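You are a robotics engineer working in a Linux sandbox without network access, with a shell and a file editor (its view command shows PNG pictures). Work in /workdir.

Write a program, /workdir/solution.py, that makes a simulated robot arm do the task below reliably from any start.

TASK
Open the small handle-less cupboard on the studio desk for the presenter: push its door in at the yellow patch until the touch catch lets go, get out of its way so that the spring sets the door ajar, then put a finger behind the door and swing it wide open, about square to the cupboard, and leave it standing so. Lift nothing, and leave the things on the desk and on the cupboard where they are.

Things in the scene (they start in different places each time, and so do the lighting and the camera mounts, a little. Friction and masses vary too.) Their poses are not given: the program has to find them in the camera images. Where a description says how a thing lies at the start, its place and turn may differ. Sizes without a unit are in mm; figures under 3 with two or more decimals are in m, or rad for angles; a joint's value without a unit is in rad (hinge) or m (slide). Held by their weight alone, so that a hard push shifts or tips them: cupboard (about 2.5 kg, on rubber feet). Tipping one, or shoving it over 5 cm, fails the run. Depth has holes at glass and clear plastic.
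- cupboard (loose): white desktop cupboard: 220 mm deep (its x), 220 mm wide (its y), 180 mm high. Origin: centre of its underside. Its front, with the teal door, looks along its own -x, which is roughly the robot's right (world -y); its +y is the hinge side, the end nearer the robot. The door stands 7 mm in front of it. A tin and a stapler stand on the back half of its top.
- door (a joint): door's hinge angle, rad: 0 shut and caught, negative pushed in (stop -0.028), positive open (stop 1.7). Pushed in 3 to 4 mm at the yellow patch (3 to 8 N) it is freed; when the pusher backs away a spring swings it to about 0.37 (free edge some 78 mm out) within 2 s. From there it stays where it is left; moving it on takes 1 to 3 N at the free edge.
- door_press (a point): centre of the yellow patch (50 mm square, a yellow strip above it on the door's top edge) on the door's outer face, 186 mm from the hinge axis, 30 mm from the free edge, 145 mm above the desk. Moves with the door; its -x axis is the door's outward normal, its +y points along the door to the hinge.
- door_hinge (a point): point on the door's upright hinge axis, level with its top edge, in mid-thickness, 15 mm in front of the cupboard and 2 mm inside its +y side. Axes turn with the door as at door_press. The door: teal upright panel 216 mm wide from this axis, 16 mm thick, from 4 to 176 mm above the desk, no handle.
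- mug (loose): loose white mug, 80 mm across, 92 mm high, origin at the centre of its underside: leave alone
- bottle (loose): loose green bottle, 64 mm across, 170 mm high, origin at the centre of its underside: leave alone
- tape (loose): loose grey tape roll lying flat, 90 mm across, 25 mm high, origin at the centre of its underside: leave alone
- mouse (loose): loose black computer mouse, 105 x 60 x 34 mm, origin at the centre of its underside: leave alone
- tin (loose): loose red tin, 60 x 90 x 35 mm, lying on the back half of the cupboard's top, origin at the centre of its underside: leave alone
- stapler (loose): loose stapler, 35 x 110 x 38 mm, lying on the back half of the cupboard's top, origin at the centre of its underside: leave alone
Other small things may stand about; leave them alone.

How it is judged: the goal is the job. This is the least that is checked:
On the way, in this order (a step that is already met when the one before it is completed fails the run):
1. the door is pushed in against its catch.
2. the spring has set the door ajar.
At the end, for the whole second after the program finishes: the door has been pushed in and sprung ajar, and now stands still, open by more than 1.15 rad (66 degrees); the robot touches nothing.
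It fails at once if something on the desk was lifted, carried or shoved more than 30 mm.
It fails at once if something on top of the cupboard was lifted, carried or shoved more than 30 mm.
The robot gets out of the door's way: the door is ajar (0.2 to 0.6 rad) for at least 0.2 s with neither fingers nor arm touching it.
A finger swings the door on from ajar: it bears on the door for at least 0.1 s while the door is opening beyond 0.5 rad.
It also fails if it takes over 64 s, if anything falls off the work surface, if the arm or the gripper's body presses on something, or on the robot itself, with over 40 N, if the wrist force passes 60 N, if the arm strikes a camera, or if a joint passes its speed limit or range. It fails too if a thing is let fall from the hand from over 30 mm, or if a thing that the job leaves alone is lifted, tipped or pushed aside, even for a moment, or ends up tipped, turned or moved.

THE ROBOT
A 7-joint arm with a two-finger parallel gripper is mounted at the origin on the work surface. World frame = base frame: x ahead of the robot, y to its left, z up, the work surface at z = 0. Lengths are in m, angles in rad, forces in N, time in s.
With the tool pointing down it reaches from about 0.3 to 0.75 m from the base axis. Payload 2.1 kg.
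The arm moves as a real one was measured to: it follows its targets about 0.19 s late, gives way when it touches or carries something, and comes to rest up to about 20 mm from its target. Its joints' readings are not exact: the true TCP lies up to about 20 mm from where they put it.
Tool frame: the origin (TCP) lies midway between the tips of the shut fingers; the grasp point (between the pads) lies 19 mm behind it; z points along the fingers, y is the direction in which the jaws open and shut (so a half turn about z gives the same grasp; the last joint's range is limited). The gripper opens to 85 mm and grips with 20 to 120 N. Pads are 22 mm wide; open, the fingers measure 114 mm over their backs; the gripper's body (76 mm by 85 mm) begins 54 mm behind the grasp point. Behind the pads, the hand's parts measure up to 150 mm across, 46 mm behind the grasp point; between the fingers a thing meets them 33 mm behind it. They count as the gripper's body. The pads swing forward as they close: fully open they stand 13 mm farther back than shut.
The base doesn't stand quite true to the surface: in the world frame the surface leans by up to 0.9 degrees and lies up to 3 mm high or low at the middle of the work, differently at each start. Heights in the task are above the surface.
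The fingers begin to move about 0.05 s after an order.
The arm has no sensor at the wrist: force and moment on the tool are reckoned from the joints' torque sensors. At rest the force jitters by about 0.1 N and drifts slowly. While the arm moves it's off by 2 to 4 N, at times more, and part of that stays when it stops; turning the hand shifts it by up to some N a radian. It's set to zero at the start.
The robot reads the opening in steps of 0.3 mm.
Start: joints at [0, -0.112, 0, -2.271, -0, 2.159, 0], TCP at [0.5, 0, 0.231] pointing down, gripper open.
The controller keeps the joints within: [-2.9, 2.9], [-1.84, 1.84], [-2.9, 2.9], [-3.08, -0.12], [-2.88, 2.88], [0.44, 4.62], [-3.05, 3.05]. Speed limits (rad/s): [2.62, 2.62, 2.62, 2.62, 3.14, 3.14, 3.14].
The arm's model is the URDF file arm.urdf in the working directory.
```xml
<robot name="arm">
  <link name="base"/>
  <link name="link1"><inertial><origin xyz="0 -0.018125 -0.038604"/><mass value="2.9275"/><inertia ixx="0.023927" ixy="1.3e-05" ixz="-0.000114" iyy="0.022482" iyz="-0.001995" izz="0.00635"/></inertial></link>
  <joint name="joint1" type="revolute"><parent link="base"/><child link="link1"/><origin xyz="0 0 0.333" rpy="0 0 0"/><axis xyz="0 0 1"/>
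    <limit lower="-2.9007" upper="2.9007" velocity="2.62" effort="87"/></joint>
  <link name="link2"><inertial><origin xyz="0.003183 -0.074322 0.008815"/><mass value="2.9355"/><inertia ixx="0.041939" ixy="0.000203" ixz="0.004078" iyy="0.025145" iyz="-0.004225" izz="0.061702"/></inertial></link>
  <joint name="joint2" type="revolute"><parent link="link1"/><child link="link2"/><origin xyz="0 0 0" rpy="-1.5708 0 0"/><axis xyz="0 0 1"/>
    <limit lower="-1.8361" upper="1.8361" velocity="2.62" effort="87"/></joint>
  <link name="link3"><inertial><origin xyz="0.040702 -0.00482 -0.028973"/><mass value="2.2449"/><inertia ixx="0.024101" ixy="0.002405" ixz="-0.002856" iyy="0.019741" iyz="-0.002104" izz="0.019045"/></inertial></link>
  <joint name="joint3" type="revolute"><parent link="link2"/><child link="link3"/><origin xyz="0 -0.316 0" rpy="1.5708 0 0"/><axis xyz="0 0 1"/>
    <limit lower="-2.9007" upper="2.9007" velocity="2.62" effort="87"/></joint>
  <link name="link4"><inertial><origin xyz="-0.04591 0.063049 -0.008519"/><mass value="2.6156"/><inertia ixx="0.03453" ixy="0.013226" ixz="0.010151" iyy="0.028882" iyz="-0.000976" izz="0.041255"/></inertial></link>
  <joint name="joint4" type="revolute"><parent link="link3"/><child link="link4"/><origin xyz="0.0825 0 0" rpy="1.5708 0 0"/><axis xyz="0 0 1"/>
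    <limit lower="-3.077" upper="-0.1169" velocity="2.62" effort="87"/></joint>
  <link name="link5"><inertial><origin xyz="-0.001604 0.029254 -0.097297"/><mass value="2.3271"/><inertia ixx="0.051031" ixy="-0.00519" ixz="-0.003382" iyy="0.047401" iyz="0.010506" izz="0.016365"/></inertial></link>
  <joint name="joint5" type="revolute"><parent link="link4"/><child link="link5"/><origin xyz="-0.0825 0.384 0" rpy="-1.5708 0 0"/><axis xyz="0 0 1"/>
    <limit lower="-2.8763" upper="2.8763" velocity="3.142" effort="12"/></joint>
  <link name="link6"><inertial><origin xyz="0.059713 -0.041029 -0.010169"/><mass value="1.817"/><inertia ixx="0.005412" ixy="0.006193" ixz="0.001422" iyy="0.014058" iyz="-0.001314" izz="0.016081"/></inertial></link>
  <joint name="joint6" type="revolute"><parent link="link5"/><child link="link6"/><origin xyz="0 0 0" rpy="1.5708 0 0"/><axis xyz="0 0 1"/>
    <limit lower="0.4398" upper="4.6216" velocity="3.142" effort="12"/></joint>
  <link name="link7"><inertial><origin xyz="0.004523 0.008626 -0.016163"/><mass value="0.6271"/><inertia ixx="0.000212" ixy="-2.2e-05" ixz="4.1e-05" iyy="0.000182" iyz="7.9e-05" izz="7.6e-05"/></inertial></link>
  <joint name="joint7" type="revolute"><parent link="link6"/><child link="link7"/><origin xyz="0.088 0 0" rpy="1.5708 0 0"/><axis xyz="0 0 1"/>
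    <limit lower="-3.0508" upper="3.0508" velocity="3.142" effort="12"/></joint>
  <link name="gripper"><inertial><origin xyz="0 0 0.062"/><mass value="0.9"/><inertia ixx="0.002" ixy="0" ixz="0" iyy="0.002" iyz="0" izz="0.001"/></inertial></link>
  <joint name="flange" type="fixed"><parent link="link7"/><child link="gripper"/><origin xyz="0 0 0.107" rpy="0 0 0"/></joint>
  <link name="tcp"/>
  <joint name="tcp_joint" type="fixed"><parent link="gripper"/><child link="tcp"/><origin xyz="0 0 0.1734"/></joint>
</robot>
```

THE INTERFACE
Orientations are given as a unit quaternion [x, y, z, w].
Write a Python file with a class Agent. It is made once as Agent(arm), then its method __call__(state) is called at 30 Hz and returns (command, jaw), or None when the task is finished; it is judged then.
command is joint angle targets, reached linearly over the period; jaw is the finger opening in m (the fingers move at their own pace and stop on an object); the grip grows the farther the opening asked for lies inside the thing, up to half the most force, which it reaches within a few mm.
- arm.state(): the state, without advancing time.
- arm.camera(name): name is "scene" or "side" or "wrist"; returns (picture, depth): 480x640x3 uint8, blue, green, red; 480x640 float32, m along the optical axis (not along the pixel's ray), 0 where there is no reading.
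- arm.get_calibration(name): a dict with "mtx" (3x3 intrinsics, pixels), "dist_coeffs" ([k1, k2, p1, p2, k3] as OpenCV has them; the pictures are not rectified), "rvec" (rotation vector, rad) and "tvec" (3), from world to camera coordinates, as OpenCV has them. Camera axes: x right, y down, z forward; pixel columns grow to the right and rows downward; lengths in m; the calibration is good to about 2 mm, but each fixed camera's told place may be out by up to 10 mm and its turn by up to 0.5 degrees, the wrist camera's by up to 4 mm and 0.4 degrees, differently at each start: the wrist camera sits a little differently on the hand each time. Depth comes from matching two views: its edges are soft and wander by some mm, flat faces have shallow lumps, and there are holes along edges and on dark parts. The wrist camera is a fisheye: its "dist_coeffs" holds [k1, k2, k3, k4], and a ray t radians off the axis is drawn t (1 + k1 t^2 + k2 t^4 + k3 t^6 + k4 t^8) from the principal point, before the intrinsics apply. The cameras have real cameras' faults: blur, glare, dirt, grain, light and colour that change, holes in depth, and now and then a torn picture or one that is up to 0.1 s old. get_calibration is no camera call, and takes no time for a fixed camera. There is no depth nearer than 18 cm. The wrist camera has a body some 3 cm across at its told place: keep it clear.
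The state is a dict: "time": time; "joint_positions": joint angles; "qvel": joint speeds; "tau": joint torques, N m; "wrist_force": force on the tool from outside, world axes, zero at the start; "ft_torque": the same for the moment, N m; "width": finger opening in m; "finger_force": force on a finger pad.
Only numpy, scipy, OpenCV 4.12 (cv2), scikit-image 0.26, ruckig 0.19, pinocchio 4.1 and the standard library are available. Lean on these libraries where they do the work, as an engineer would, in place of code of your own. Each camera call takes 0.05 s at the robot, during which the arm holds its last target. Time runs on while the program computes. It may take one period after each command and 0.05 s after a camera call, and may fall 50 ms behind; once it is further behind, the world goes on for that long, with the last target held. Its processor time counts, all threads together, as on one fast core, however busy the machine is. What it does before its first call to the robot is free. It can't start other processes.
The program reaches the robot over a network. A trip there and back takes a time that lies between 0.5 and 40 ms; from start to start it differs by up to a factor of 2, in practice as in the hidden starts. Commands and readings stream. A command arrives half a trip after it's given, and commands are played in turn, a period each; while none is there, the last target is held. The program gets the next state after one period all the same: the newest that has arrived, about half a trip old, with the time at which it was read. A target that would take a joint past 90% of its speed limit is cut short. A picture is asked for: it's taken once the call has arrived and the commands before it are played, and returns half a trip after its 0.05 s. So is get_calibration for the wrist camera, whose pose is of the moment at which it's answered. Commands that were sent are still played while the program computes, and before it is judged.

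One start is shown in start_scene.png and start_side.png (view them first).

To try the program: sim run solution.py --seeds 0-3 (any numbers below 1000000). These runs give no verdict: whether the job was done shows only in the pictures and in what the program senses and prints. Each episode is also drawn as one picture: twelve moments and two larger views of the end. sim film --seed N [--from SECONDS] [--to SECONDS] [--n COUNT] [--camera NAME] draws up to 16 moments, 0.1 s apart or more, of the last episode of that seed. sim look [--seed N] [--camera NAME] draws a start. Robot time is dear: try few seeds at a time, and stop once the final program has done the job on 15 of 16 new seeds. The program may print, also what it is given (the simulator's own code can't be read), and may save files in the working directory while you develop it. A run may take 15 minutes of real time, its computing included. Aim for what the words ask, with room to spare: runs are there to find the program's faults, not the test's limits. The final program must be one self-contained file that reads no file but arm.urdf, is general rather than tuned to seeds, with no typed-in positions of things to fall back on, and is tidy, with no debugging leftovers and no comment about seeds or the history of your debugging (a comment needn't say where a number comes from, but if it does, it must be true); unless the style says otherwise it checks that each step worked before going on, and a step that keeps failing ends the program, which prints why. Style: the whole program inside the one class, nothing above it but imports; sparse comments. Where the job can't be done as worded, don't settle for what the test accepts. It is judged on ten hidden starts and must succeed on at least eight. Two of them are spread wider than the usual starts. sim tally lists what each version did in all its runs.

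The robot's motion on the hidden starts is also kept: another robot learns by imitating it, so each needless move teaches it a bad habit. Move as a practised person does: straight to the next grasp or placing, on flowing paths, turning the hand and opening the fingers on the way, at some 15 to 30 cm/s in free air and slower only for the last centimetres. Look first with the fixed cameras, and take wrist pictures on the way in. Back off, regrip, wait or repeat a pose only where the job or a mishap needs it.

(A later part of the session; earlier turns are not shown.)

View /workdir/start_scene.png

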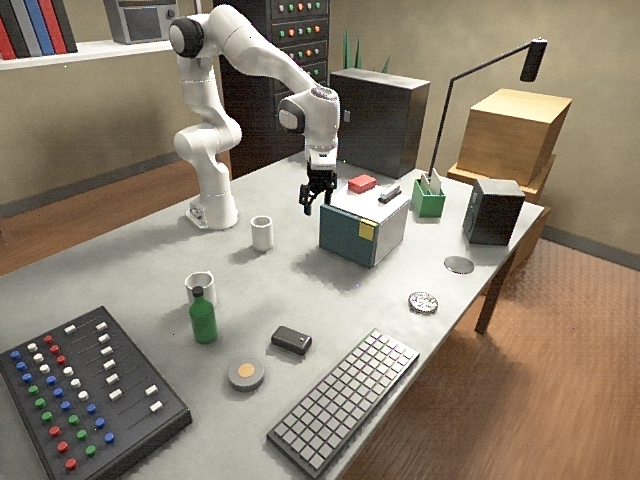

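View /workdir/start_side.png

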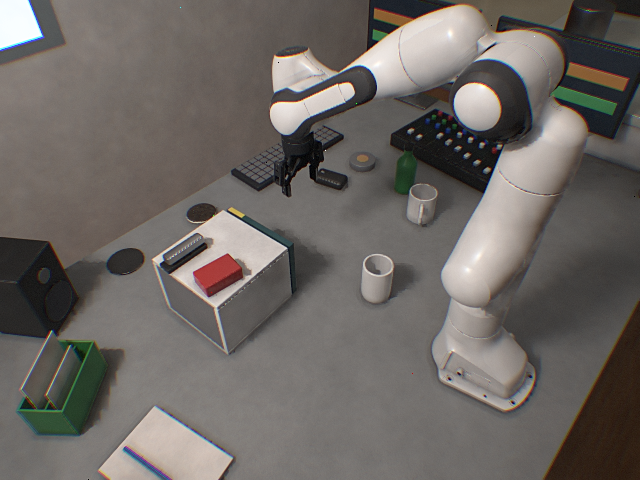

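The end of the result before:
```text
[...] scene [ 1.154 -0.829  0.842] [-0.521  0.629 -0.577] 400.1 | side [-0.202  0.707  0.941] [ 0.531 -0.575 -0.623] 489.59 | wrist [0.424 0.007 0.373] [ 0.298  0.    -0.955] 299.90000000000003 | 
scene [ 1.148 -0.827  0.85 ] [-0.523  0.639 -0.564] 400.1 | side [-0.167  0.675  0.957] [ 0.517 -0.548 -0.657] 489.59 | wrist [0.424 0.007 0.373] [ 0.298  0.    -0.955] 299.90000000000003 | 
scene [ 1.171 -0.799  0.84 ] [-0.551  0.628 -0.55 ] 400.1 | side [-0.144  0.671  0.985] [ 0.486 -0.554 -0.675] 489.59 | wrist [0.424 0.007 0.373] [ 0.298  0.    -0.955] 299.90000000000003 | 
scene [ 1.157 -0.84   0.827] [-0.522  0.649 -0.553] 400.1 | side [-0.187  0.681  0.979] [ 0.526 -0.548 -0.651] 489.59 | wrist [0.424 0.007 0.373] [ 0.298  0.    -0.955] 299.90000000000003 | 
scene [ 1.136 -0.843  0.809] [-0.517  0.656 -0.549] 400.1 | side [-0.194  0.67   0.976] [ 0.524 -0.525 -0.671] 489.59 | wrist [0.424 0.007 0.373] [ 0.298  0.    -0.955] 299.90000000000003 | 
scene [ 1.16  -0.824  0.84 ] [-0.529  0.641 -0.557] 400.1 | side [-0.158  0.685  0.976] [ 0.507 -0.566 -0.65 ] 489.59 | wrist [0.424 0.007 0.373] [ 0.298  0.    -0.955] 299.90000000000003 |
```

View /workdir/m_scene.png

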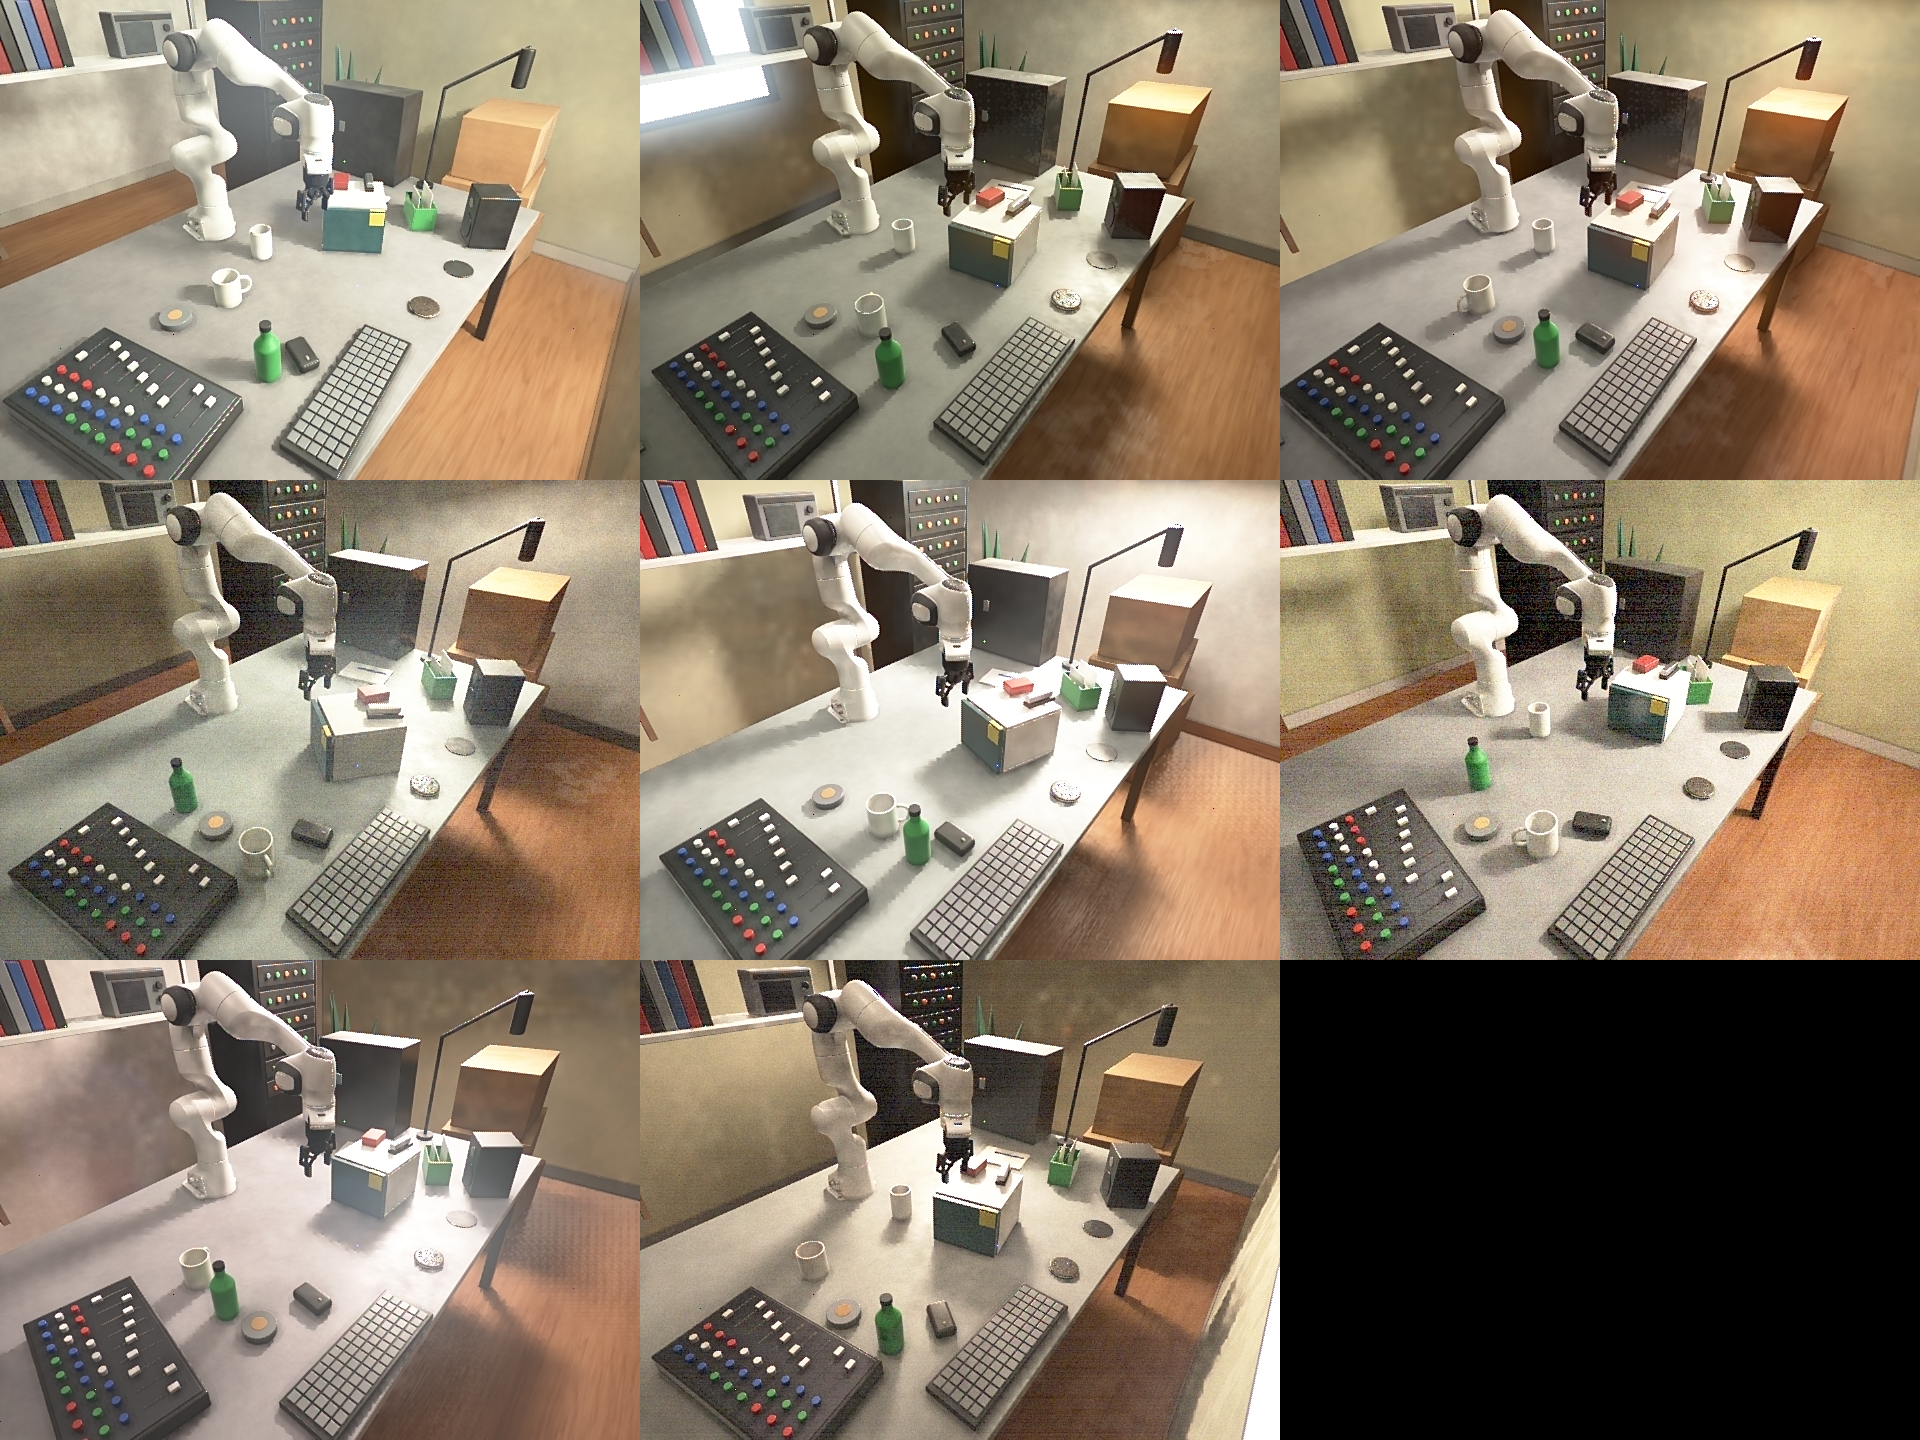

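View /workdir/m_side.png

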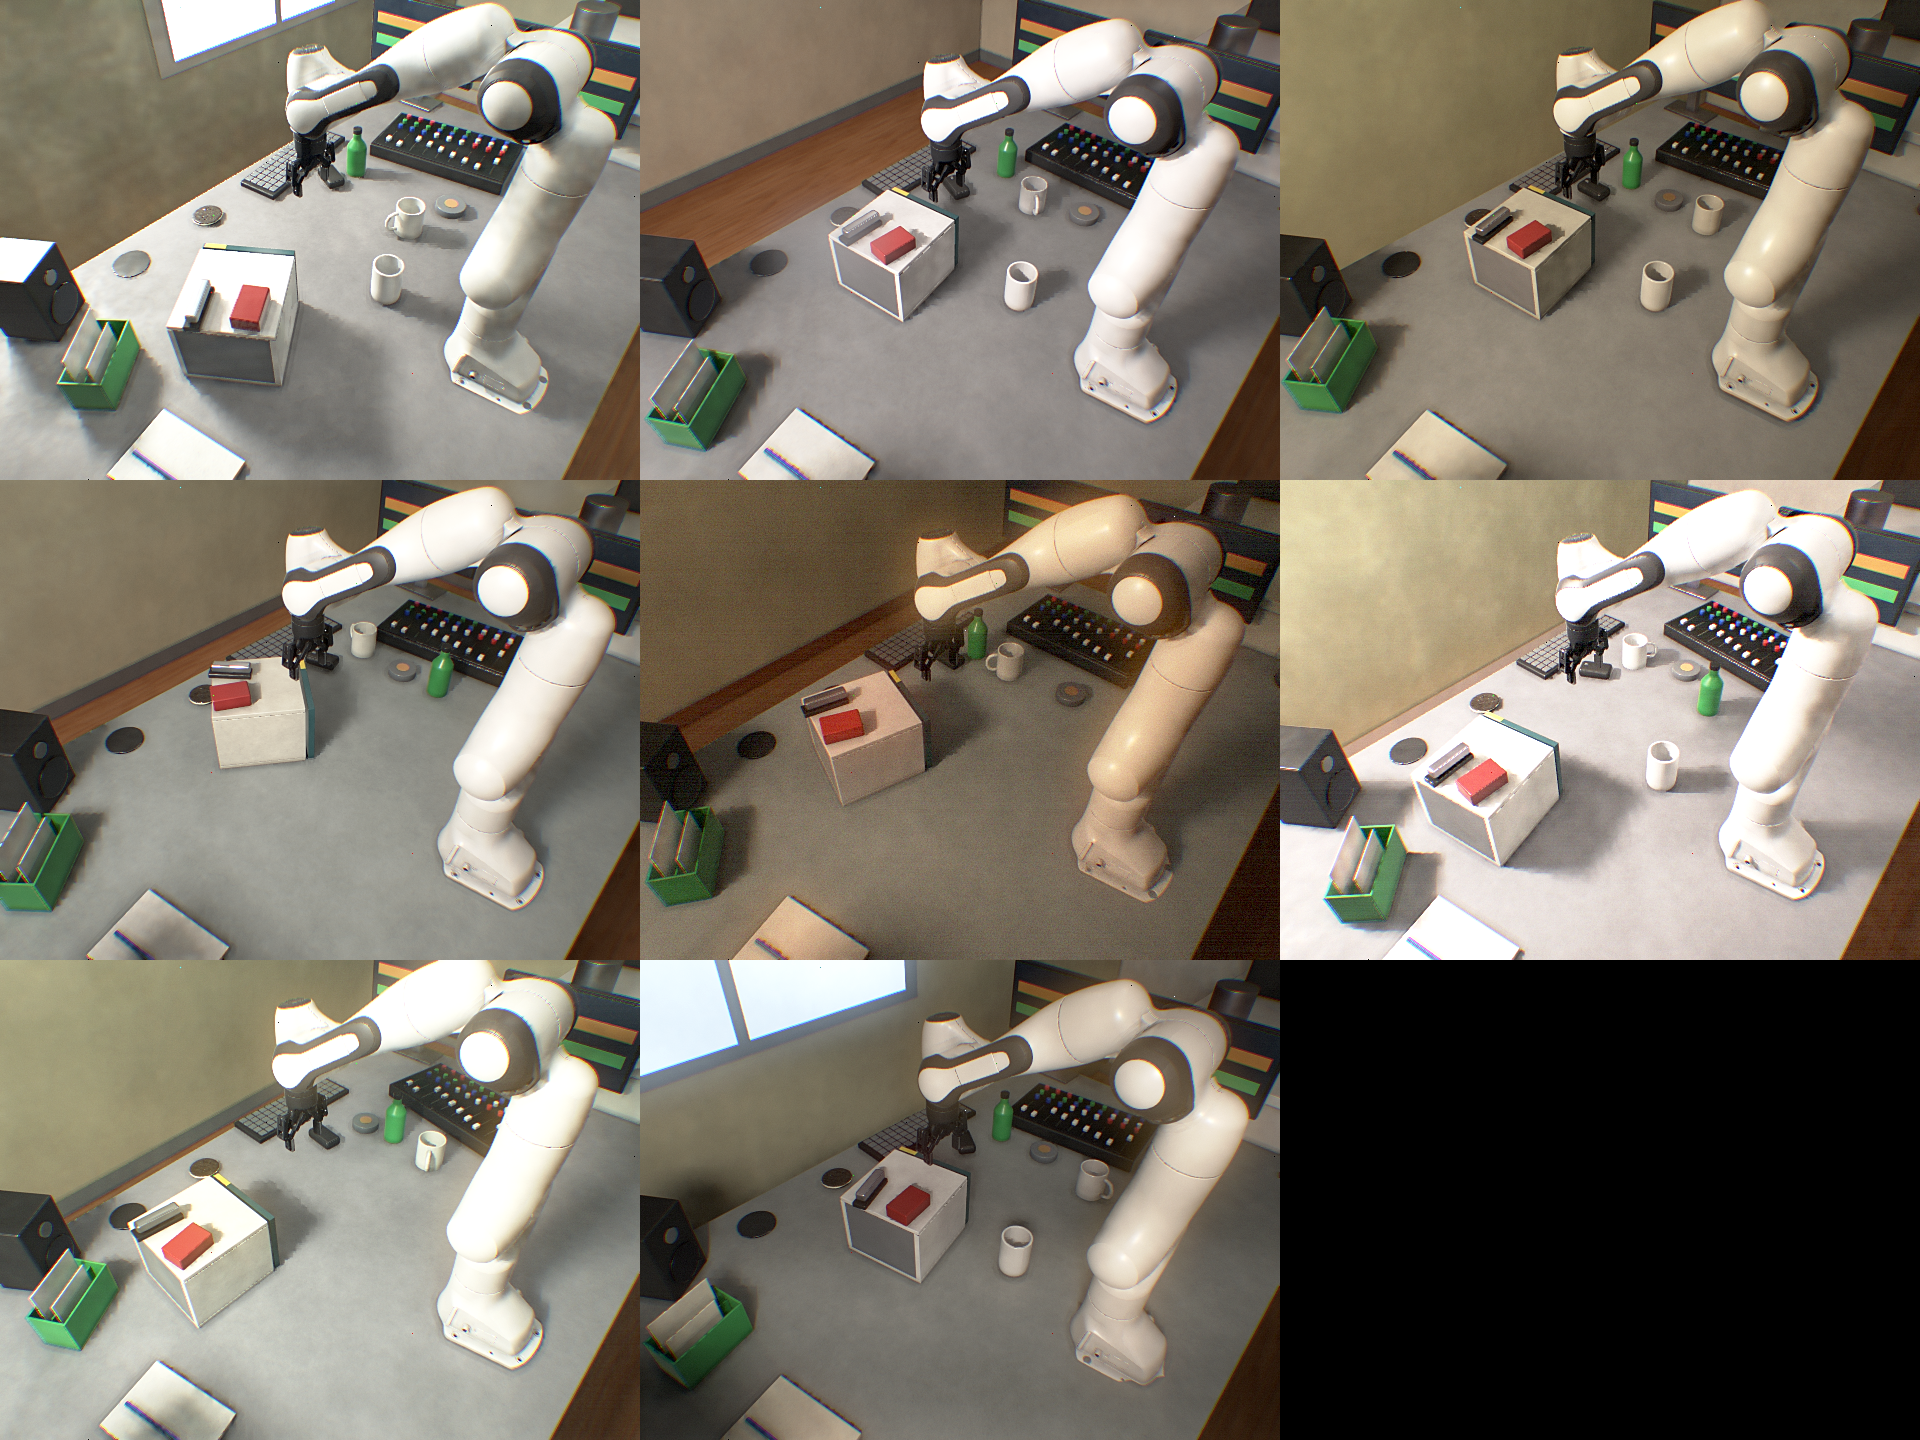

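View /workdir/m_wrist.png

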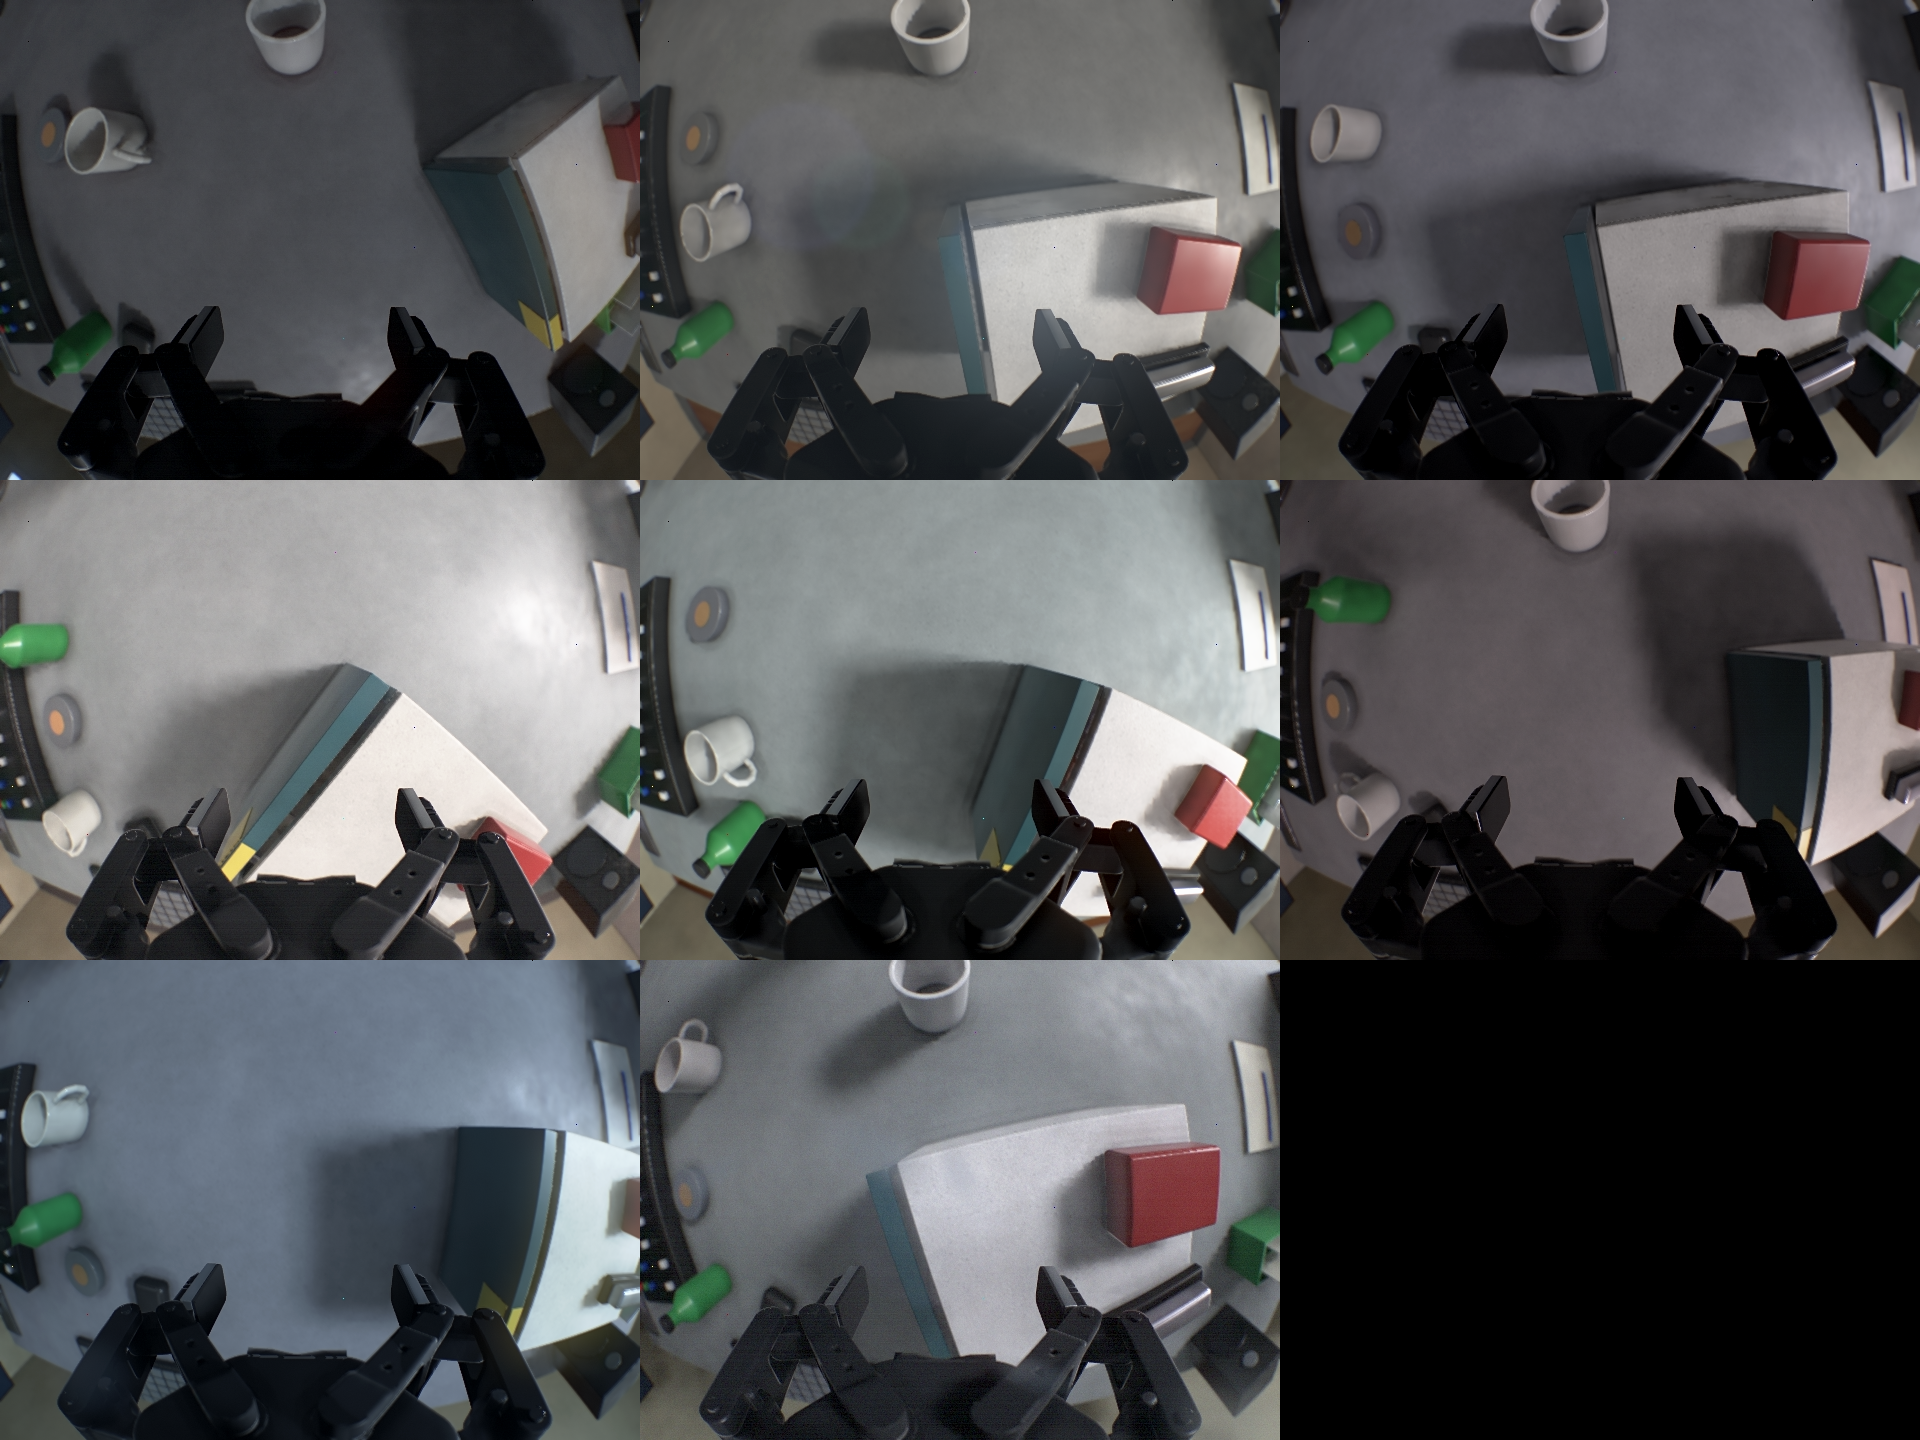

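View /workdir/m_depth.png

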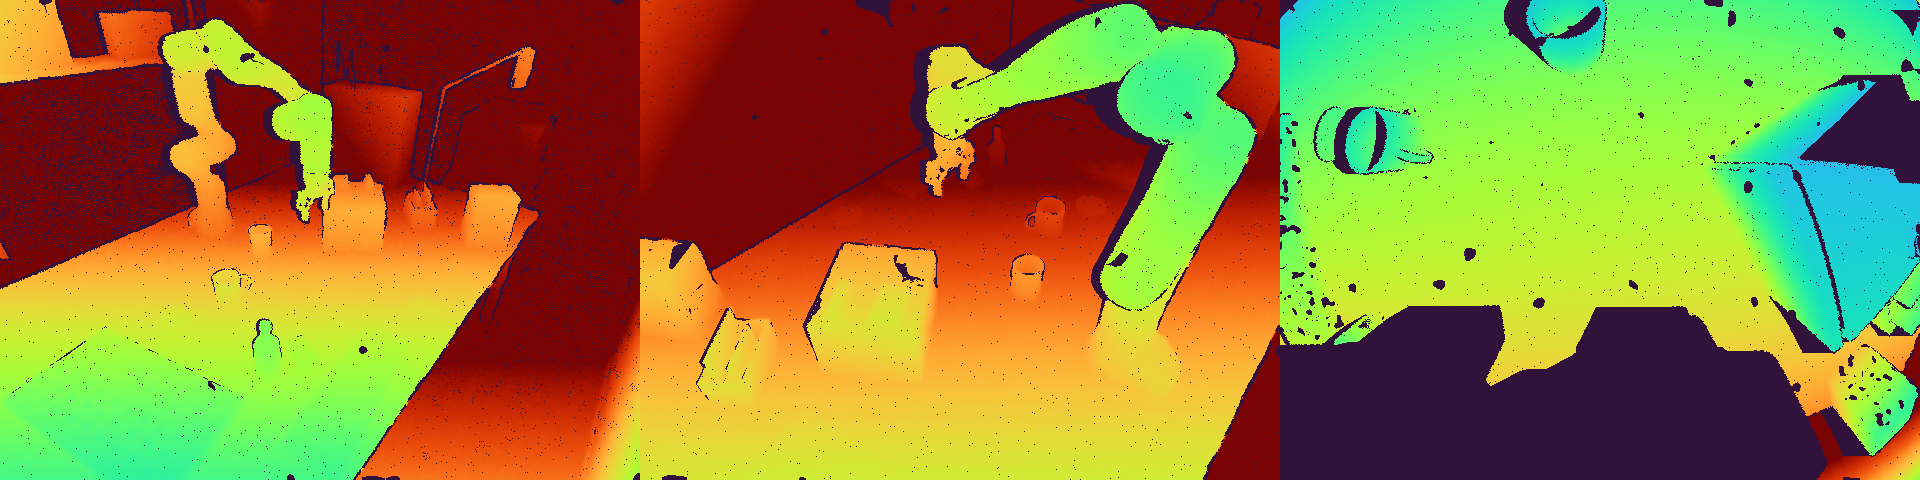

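```bash
cd /workdir; cat > util.py <<'E'
import pickle,glob,cv2,numpy as np
def load(): return [pickle.load(open(f,'rb')) for f in sorted(glob.glob('data/c*.pkl'))]
def cloud(v,n):
    im,dep,c=v
    uv=np.stack(np.meshgrid(np.arange(640.),np.arange(480.)),-1).reshape(-1,1,2)
    r=(cv2.fisheye.undistortPoints if n=='wrist' else cv2.undistortPoints)(uv,c['mtx'],c['dist_coeffs']).reshape(-1,2)
    P=np.c_[r,np.ones(len(r))]*dep.reshape(-1,1)
    R=cv2.Rodrigues(c['rvec'])[0]
    ok=dep.ravel()>0
    return ((P-c['tvec'])@R)[ok],im.reshape(-1,3)[ok]
E
cat > top.py <<'E'
from util import *
D=load();rows=[]
for d in D:
  row=[]
  for n in ('scene','side','wrist'):
    P,C=cloud(d[n],n)
    t=(abs(P[:,2])<.025)&(P[:,0]>.2)&(P[:,0]<.8)&(abs(P[:,1])<.35);T=P[t]
    for k in range(3):
      co=np.linalg.lstsq(np.c_[T[:,0]-.5,T[:,1],np.ones(len(T))],T[:,2],rcond=None)[0];r=T[:,2]-np.c_[T[:,0]-.5,T[:,1],np.ones(len(T))]@co;T=T[abs(r)<2.5*r.std()]
    print(n,co.round(4),r.std().round(4),end=' | ')
    m=(P[:,2]>.02)&(P[:,2]<.2)&(P[:,0]>.15)&(P[:,0]<.8)&(P[:,1]>-.2)&(P[:,1]<.45)
    P,C=P[m],C[m];o=np.argsort(-P[:,2]);P,C=P[o],C[o]
    im=np.full((325,325,3),40,np.uint8);im[::50]=70;im[:,::50]=70
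    im[((.45-P[:,1])*500).astype(int),((P[:,0]-.15)*500).astype(int)]=C
    row.append(im)
  rows.append(np.hstack(row));print()
cv2.imwrite('top.png',np.hstack([np.vstack(rows[:4]),np.vstack(rows[4:])]))
E
python top.py
```

View /workdir/top.png

```text
scene [-0.0101  0.0033 -0.0054] 0.003 | side [-0.0158 -0.0008 -0.0074] 0.0027 | wrist [ 0.0202 -0.0257  0.0056] 0.0009 | 
scene [0.0031 0.0172 0.0009] 0.0026 | side [ 0.0083  0.0155 -0.0022] 0.0027 | wrist [ 0.0332 -0.0095  0.0041] 0.0009 | 
scene [ 0.0183  0.0014 -0.0064] 0.0031 | side [ 0.0166 -0.004   0.0022] 0.0026 | wrist [ 0.0475 -0.0216  0.0055] 0.0009 | 
scene [-0.0051  0.0137  0.0189] 0.0023 | side [-0.0077  0.0123 -0.008 ] 0.0025 | wrist [ 0.0317 -0.0204  0.0096] 0.0009 | 
scene [-0.0124 -0.0028  0.0079] 0.0025 | side [-0.0124  0.001  -0.0064] 0.0026 | wrist [ 0.0243 -0.0273  0.005 ] 0.0009 | 
scene [-0.0042  0.0087 -0.0023] 0.0027 | side [-0.0002  0.0173 -0.0016] 0.0026 | wrist [ 0.0301 -0.0096  0.0035] 0.0009 | 
scene [0.0021 0.0147 0.0058] 0.0024 | side [0.0074 0.0131 0.0016] 0.0025 | wrist [ 0.0417 -0.0096  0.0087] 0.0009 | 
scene [-0.0068  0.0023  0.0024] 0.0026 | side [-0.0047  0.0016  0.0064] 0.0025 | wrist [ 0.0222 -0.0229  0.0101] 0.0009 |
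```

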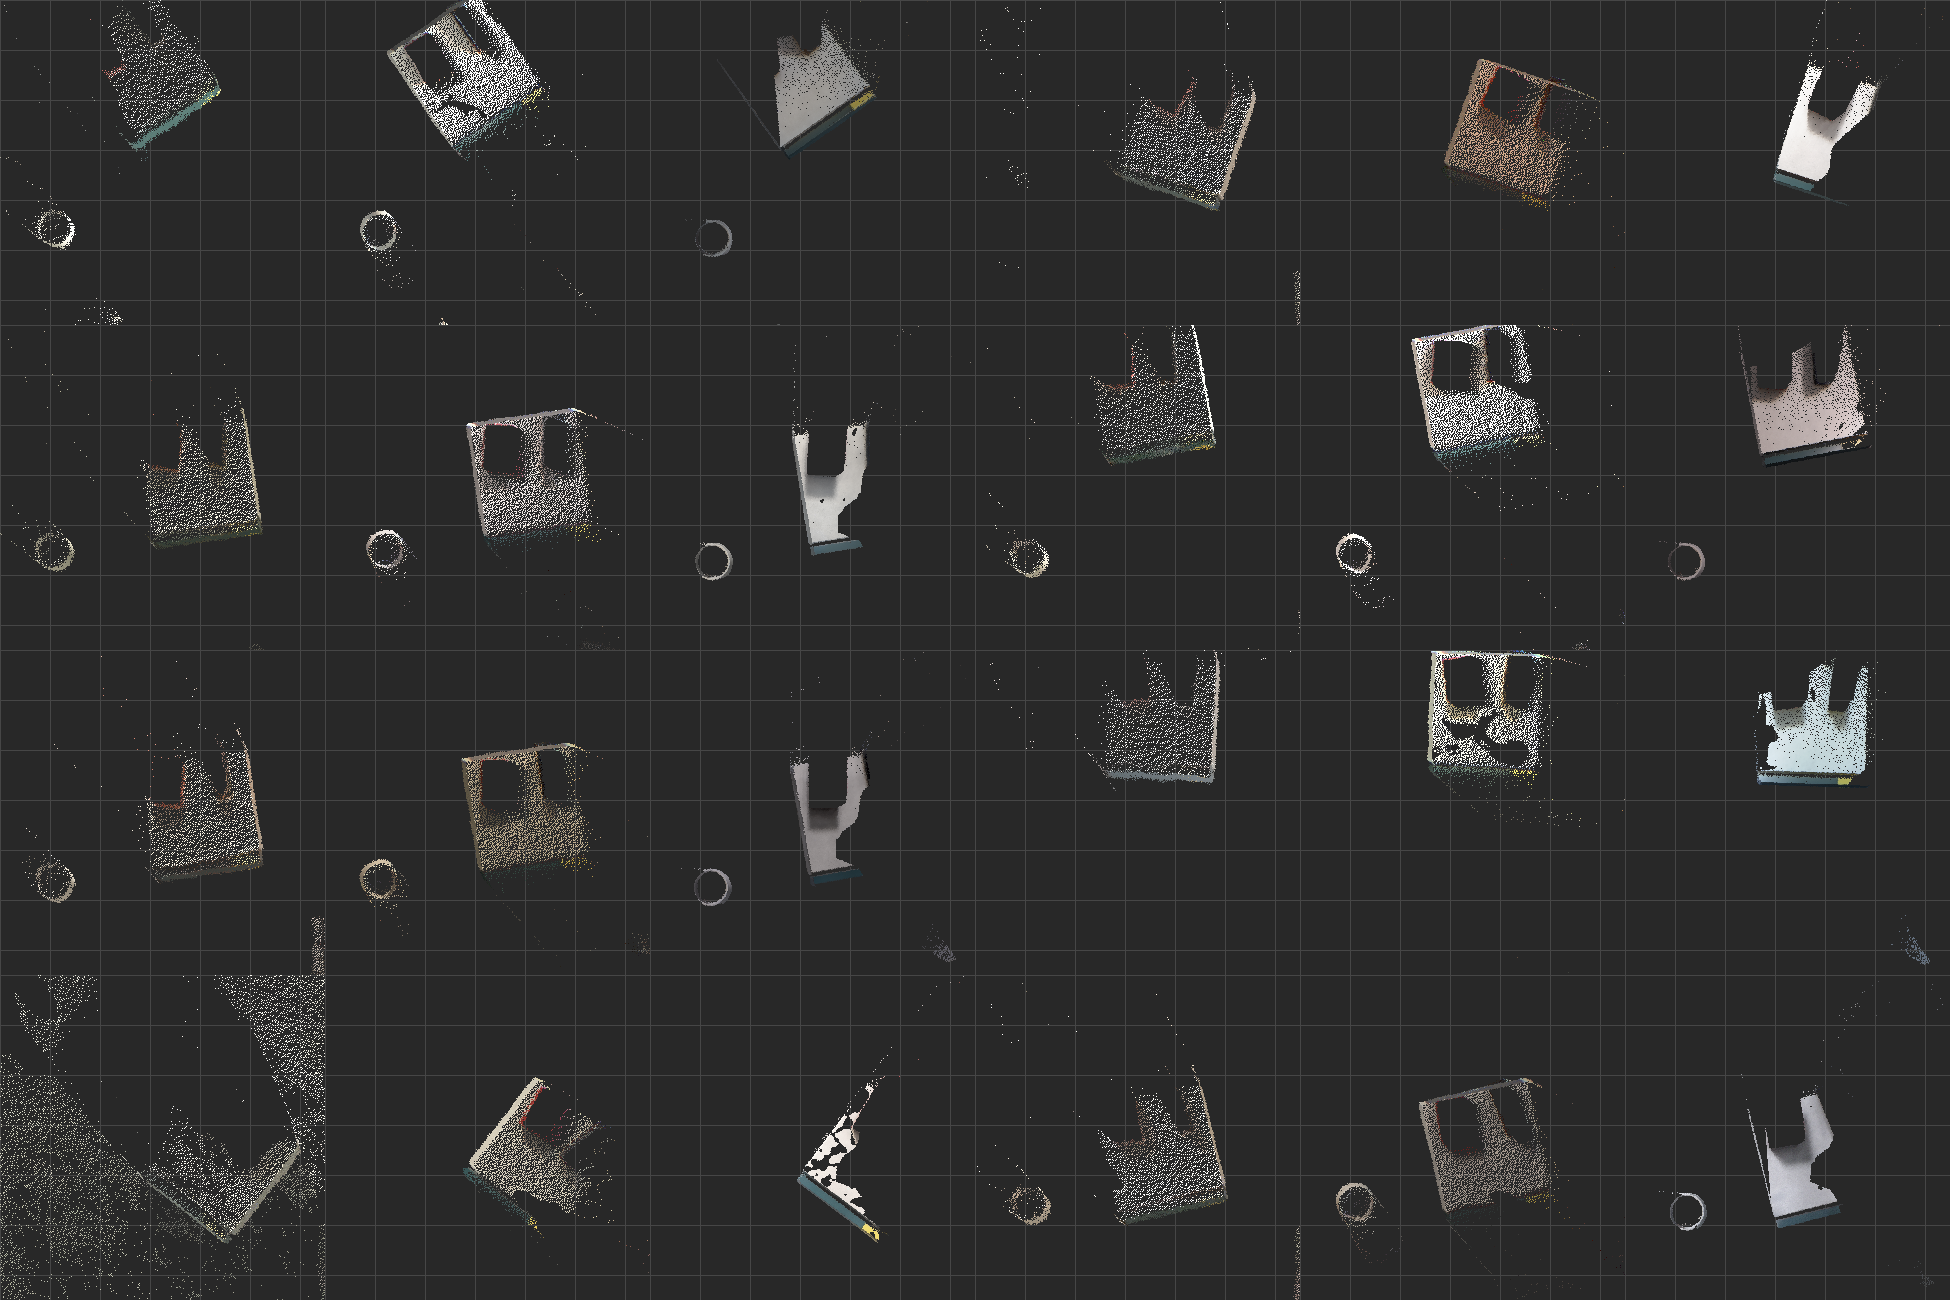

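```bash
cd /workdir; cat > solution.py <<'E'
from collections import deque

import cv2
import numpy as np
import pinocchio as pin
from scipy.interpolate import BPoly
from scipy.optimize import least_squares
from scipy.spatial.transform import Rotation, Slerp


class Agent:
    DT = 1 / 30
    LAG_STEPS = 6

    # Cupboard frame: origin under its middle, door towards -x, hinge towards +y.
    HALF = 0.110
    TOP = 0.180
    FACE = -0.133
    HINGE = np.array([-0.125, 0.108, 0.0])
    PATCH = np.array([-0.133, -0.078, 0.145])
    DOOR_WIDTH = 0.216
    DOOR_HALF_THICKNESS = 0.008

    PAD_HALF = 0.011
    TILT = 0.35
    PRESS_FORCE = 9.0
    HOOK_RADIUS = 0.178
    HOOK_HEIGHT = 0.150
    CLEAR_HEIGHT = 0.215
    OPEN_ANGLE = 1.55

    class Failure(Exception):
        pass

    def __init__(self, arm):
        self.arm = arm
        self.model = pin.buildModelFromUrdf("arm.urdf")
        self.data = self.model.createData()
        self.tcp = self.model.getFrameId("tcp")
        self.pixels = np.stack(np.meshgrid(np.arange(0., 640, 2), np.arange(0., 480, 2)), -1).reshape(-1, 1, 2)
        self.rays = {}
        self.steps = self.job()

    def __call__(self, state):
        self.state = state
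        try:
            return next(self.steps, None)
        except self.Failure as why:
            print("Stopped:", why)
            return None

    def job(self):
        self.q = np.array(self.state["joint_positions"])
        self.posture = self.q.copy()
        self.target = self.fk(self.q)
        self.trim = np.zeros(7)
        self.sent = deque([self.q] * self.LAG_STEPS, self.LAG_STEPS)
        self.mount = self.target.inverse() * self.told_pose("wrist")
        self.cupboard = self.find_cupboard()
        self.fixed_view = self.cupboard
        yield from self.move([self.PATCH + [-0.08, 0, 0.075]], 0, self.TILT)
        self.aim()
        yield from self.press()
        for _ in range(20):
            yield self.step(self.target)
        angle = self.door_angle()
        angle = 0.37
        yield from self.swing(angle)
        self.door_angle()

    # Seeing

    def told_pose(self, name):
        cal = self.arm.get_calibration(name)
        if name not in self.rays:
            undistort = cv2.fisheye.undistortPoints if name == "wrist" else cv2.undistortPoints
            xy = undistort(self.pixels, np.array(cal["mtx"]), np.array(cal["dist_coeffs"])).reshape(-1, 2)
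            self.rays[name] = np.c_[xy, np.ones(len(xy))]
        return pin.SE3(pin.exp3(np.ravel(cal["rvec"])), np.ravel(cal["tvec"])).inverse()

    @staticmethod
    def apply(pose, points):
        return points @ pose.rotation.T + pose.translation

    def cloud(self, name):
        picture, depth = self.arm.camera(name)
        if name == "wrist":
            pose = self.fk(self.arm.state()["joint_positions"]) * self.mount
        else:
            pose = self.told_pose(name)
        depth = depth[::2, ::2].ravel()
        hsv = cv2.cvtColor(cv2.blur(picture, (3, 3))[::2, ::2], cv2.COLOR_BGR2HSV).reshape(-1, 3)
        points = self.apply(pose, self.rays[name] * depth[:, None])
        keep = (depth > 0) & (np.hypot(points[:, 0] - 0.5, points[:, 1]) < 0.65) & (abs(points[:, 2] - 0.1) < 0.15)
        return points[keep], hsv[keep]

    def desk(self, points):
        flat = points[(abs(points[:, 2]) < 0.04) & (np.hypot(points[:, 0] - 0.5, points[:, 1]) < 0.35)][::5]
        if len(flat) < 200:
            raise self.Failure("the desk is not seen")
        rows = np.c_[flat[:, 0] - 0.5, flat[:, 1], np.ones(len(flat))]
        off = flat[:, 2] - np.median(flat[:, 2])
        for band in (0.015, 0.008, 0.005, 0.005):
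            near = abs(off) < band
            plane = np.linalg.lstsq(rows[near], flat[near, 2], rcond=None)[0]
            off = flat[:, 2] - rows @ plane
        lean = pin.exp3(np.array([plane[1], -plane[0], 0]))
        middle = np.array([0.5, 0, 0])
        return pin.SE3(lean, middle - lean @ middle + [0, 0, plane[2]])

    @staticmethod
    def planar(x, y, yaw):
        return pin.SE3(pin.exp3(np.array([0, 0, yaw], float)), np.array([x, y, 0.0]))

    @staticmethod
    def yellow(hsv):
        return (hsv[:, 0] > 17) & (hsv[:, 0] < 40) & (hsv[:, 1] > 110) & (hsv[:, 2] > 50)

    @staticmethod
    def teal(hsv):
        return (hsv[:, 0] > 65) & (hsv[:, 0] < 112) & (hsv[:, 1] > 50)

    def outline_distance(self, local):
        dx = np.maximum(self.FACE - local[:, 0], local[:, 0] - self.HALF)
        dy = abs(local[:, 1]) - self.HALF
        return np.hypot(np.maximum(dx, 0), np.maximum(dy, 0)) + np.minimum(np.maximum(dx, dy), 0)

    def fit_walls(self, points, pose):
        local = self.apply(pose.inverse(), points)
        walls = local[(abs(local[:, 2] - 0.095) < 0.065) & (abs(self.outline_distance(local)) < 0.04)]
        if len(walls) < 100:
            return pose, 0.0
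        walls = walls[::max(1, len(walls) // 500)]

        def misses(x):
            return self.outline_distance(self.apply(self.planar(*x).inverse(), walls))

        fit = least_squares(misses, np.zeros(3), loss="cauchy", f_scale=0.005, x_scale=[1, 1, 8], max_nfev=20)
        return pose * self.planar(*fit.x), np.mean(abs(fit.fun) < 0.012)

    def level_cloud(self):
        clouds = [self.cloud(name) for name in ("scene", "side")]
        return (np.vstack([self.apply(self.desk(p).inverse(), p) for p, _ in clouds]),
                np.vstack([hsv for _, hsv in clouds]))

    def find_cupboard(self):
        points, hsv = self.level_cloud()
        cell, corner = 0.005, np.array([-0.2, -0.7])
        grid = np.zeros((280, 280), np.uint8)
        ij = ((points[abs(points[:, 2] - self.TOP - 0.017) < 0.03, :2] - corner) / cell).astype(int)
        grid[ij[:, 1], ij[:, 0]] = 1
        grid = cv2.morphologyEx(grid, cv2.MORPH_CLOSE, np.ones((4, 4)))
        grid = cv2.morphologyEx(grid, cv2.MORPH_OPEN, cv2.getStructuringElement(cv2.MORPH_ELLIPSE, (9, 9)))
        yellow, teal = points[self.yellow(hsv)], points[self.teal(hsv)]
        best, best_score = None, 0
        for blob in cv2.findContours(grid, cv2.RETR_EXTERNAL, cv2.CHAIN_APPROX_SIMPLE)[0]:
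            centre, size, turn = cv2.minAreaRect(blob)
            if not 0.16 < min(size) * cell <= max(size) * cell < 0.34:
                continue
            for yaw in np.radians(turn + np.arange(4) * 90):
                pose = self.planar(*(np.array(centre) * cell + corner), yaw) * self.planar(0.01, 0, 0)
                if pose.rotation[1, 0] < 0:
                    continue
                on_patch = np.linalg.norm(self.apply(pose.inverse(), yellow) - self.PATCH, axis=1) < 0.055
                on_door = (abs(self.apply(pose.inverse(), teal) - [self.FACE, 0, 0.1]) < [0.03, 0.1, 0.08]).all(1)
                score = 5 * on_patch.sum() + on_door.sum()
                print("cand", np.degrees(yaw), np.array(size) * cell, on_patch.sum(), on_door.sum())
                if score > best_score:
                    best, best_score = pose, score
        if best is None:
            raise self.Failure("no cupboard")
        for _ in range(2):
            best, share = self.fit_walls(points, best)
        print("fixed", best.translation.round(3), np.degrees(pin.log3(best.rotation)).round(1), share)
        return best

    def aim(self):
        points, hsv = self.cloud("wrist")
        pose, share = self.fit_walls(points, self.desk(points) * self.cupboard)
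        print("wrist", pose.translation.round(3), np.degrees(pin.log3(pose.rotation)).round(1), share)
        self.cupboard = pose

    def door_angle(self):
        self.level_cloud()
        self.cloud("wrist")

    # Moving

    def fk(self, q):
        pin.framesForwardKinematics(self.model, self.data, np.asarray(q))
        return self.data.oMf[self.tcp].copy()

    def ik(self, pose):
        q = self.q.copy()
        for rest in (0.03, 0, 0):
            error = pin.log6(self.fk(q).inverse() * pose).vector
            jac = pin.computeFrameJacobian(self.model, self.data, q, self.tcp, pin.LOCAL)
            inverse = jac.T @ np.linalg.inv(jac @ jac.T + 1e-4 * np.eye(6))
            pull = rest * (self.posture - q) * [0, 0, 1, 0, 0, 0, 0]
            q += inverse @ error + pull - inverse @ jac @ pull
        return np.clip(q, self.model.lowerPositionLimit + 0.05, self.model.upperPositionLimit - 0.05)

    def step(self, pose, gain=0.0):
        self.trim += gain * self.DT * (self.sent[0] - self.state["joint_positions"])
        self.target, self.q = pose, self.ik(pose)
        self.sent.append(self.q)
        return self.q + self.trim, 0.0

    def hand(self, yaw, tilt):
        return self.cupboard.rotation @ Rotation.from_euler("ZYX", [yaw, -tilt, np.pi]).as_matrix()

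    def here(self):
        return self.cupboard.actInv(self.target.translation)

    def move(self, via, yaw, tilt, speed=0.25, end_speed=0.0):
        """Follow the Bezier curve over the given points of the cupboard frame, turning the hand on the way."""
        curve = BPoly(np.array([self.here(), *via])[:, None], [0, 1])(np.linspace(0, 1, 60))
        turn = Slerp([0, 1], Rotation.from_matrix([self.target.rotation, self.hand(yaw, tilt)]))
        along = np.r_[0, np.cumsum(np.linalg.norm(np.diff(curve, axis=0), axis=1))]
        angle = np.linalg.norm(pin.log3(self.target.rotation.T @ self.hand(yaw, tilt)))
        count = int(max(1.5 * along[-1] / speed, 1.5 * angle / 1.9, 0.6) / self.DT)
        timing = BPoly.from_derivatives([0, count], [[0, 0], [along[-1], end_speed * self.DT]])
        for s in timing(np.arange(1, count + 1)):
            point = np.array([np.interp(s, along, axis) for axis in curve.T])
            yield self.step(pin.SE3(turn(min(s / along[-1], 1)).as_matrix(), self.cupboard.act(point)))

    def press(self):
        touch = self.PATCH - self.PAD_HALF * np.array([np.cos(self.TILT), 0, np.sin(self.TILT)])
        yield from self.move([touch - [0.06, 0, 0], touch - [0.025, 0, 0]], 0, self.TILT, 0.18, 0.02)
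        inward = self.cupboard.rotation[:, 0]
        pushes = []
        while self.here()[0] < touch[0] + 0.04:
            pushes.append(-inward @ self.state["wrist_force"])
            if len(pushes) > 16 and pushes[-1] - np.median(pushes[10:16]) > self.PRESS_FORCE:
                break
            yield self.step(pin.SE3(self.target.rotation, self.target.translation + inward * 0.015 * self.DT))
        above = self.behind_door(0.37, 0.022, self.CLEAR_HEIGHT)
        yield from self.move([touch - [0.04, 0, 0], touch + [-0.04, 0, 0.06], above], -0.37, 0, 0.2)

    def behind_door(self, angle, gap, height):
        offset = np.array([self.DOOR_HALF_THICKNESS + self.PAD_HALF + gap, -self.HOOK_RADIUS, height])
        return self.HINGE + self.planar(0, 0, -angle).act(offset)

    def swing(self, angle):
        yield from self.move([self.behind_door(angle, 0.022, self.HOOK_HEIGHT)], -angle, 0, 0.2)
        for s in BPoly.from_derivatives([0, 60], [[0, 0], [1, 0]])(np.arange(1, 61)):
            a = angle + s * (self.OPEN_ANGLE + 0.022 / self.HOOK_RADIUS - angle)
            yield self.step(pin.SE3(self.hand(-a, 0), self.cupboard.act(self.behind_door(a, 0.022, self.HOOK_HEIGHT))))
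        a = self.OPEN_ANGLE
        yield from self.move([self.behind_door(a, 0.02, self.HOOK_HEIGHT), self.behind_door(a, 0.02, 0.23)], -a, 0, 0.2)
        for _ in range(8):
            yield self.step(self.target)
E
cat > wrap.txt <<'E'

import pickle, os, sys, time
_A = Agent
class _Arm:
    def __init__(s, arm, log): s.a=arm; s.log=log
    def state(s): return s.a.state()
    def get_calibration(s,n):
        c=s.a.get_calibration(n); s.log['cal'].setdefault(n,c); return c
    def camera(s,n):
        r=s.a.camera(n); s.log['pics'].append((n,r,s.a.state())); return r
class Agent(_A):
    def __init__(s, arm):
        s.log={'cal':{},'pics':[],'st':[]}
        super().__init__(_Arm(arm,s.log))
    def __call__(s, st):
        r=super().__call__(st)
        g=s.steps; names=[]
        while g is not None and getattr(g,'gi_frame',None): names.append(g.gi_code.co_name); g=g.gi_yieldfrom
        c=getattr(s,'cupboard',None)
        s.log['st'].append((st,None if r is None else np.array(r[0]),s.q.copy(),None if c is None else c.homogeneous.copy(),'/'.join(names[1:])))
        if r is None:
            f='logs/%d.pkl'%(time.time_ns()//1000%10**10+os.getpid()); pickle.dump(s.log,open(f,'wb')); print(f)
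        return r
E
mkdir -p logs; cat > off.py <<'E'
from util import *
import time,solution
class Arm:
    def __init__(s,d): s.d=d
    def camera(s,n): return s.d[n][:2]
    def get_calibration(s,n): return s.d[n][2]
for d in load():
    a=solution.Agent(Arm(d));t=time.time();a.find_cupboard();print(time.time()-t)
E
OMP_NUM_THREADS=1 python off.py
```

```text
cand 35.134193420410156 [0.22035339 0.26124371] 0 0
cand 125.13419342041016 [0.22035339 0.26124371] 22 495
fixed [0.426 0.316 0.   ] [  0.    0.  124.4] 0.9888682745825603
0.047460317611694336
cand 8.426968574523926 [0.23081413 0.25444511] 0 0
cand 98.42696857452393 [0.23081413 0.25444511] 89 32
fixed [0.562 0.158 0.   ] [ 0.   0.  98.2] 0.889261744966443
0.03561663627624512
cand 9.865806579589844 [0.23045391 0.26150948] 0 0
cand 99.86580657958984 [0.23045391 0.26150948] 76 26
fixed [0.552 0.138 0.   ] [ 0.   0.  98.7] 0.991869918699187
0.03437161445617676
cand 52.12501525878906 [0.25434681 0.23549007] 7 38
cand 142.12501525878906 [0.25434681 0.23549007] 0 0
fixed [0.594 0.089 0.   ] [ 0.   0.  52.7] 0.9735915492957746
0.03327298164367676
cand 73.3007583618164 [0.25238726 0.23275181] 34 8
cand 163.3007583618164 [0.25238726 0.23275181] 0 0
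fixed [0.579 0.193 0.   ] [ 0.   0.  71.2] 0.9832214765100671
0.03312039375305176
cand 10.304845809936523 [0.22405401 0.25983109] 0 0
cand 100.30484580993652 [0.22405401 0.25983109] 41 133
fixed [0.503 0.331 0.   ] [  0.    0.  100.5] 0.9952
0.03243684768676758
cand 90.0 [0.26 0.23] 16 11
cand 180.0 [0.26 0.23] 0 0
fixed [0.524 0.332 0.   ] [ 0.   0.  87.7] 0.9870340356564019
0.03237175941467285
cand 14.470293045043945 [0.22801369 0.2584676 ] 0 0
cand 104.47029304504395 [0.22801369 0.2584676 ] 55 3
fixed [0.521 0.11  0.   ] [  0.   0. 103.] 0.9901315789473685
0.03461456298828125
```

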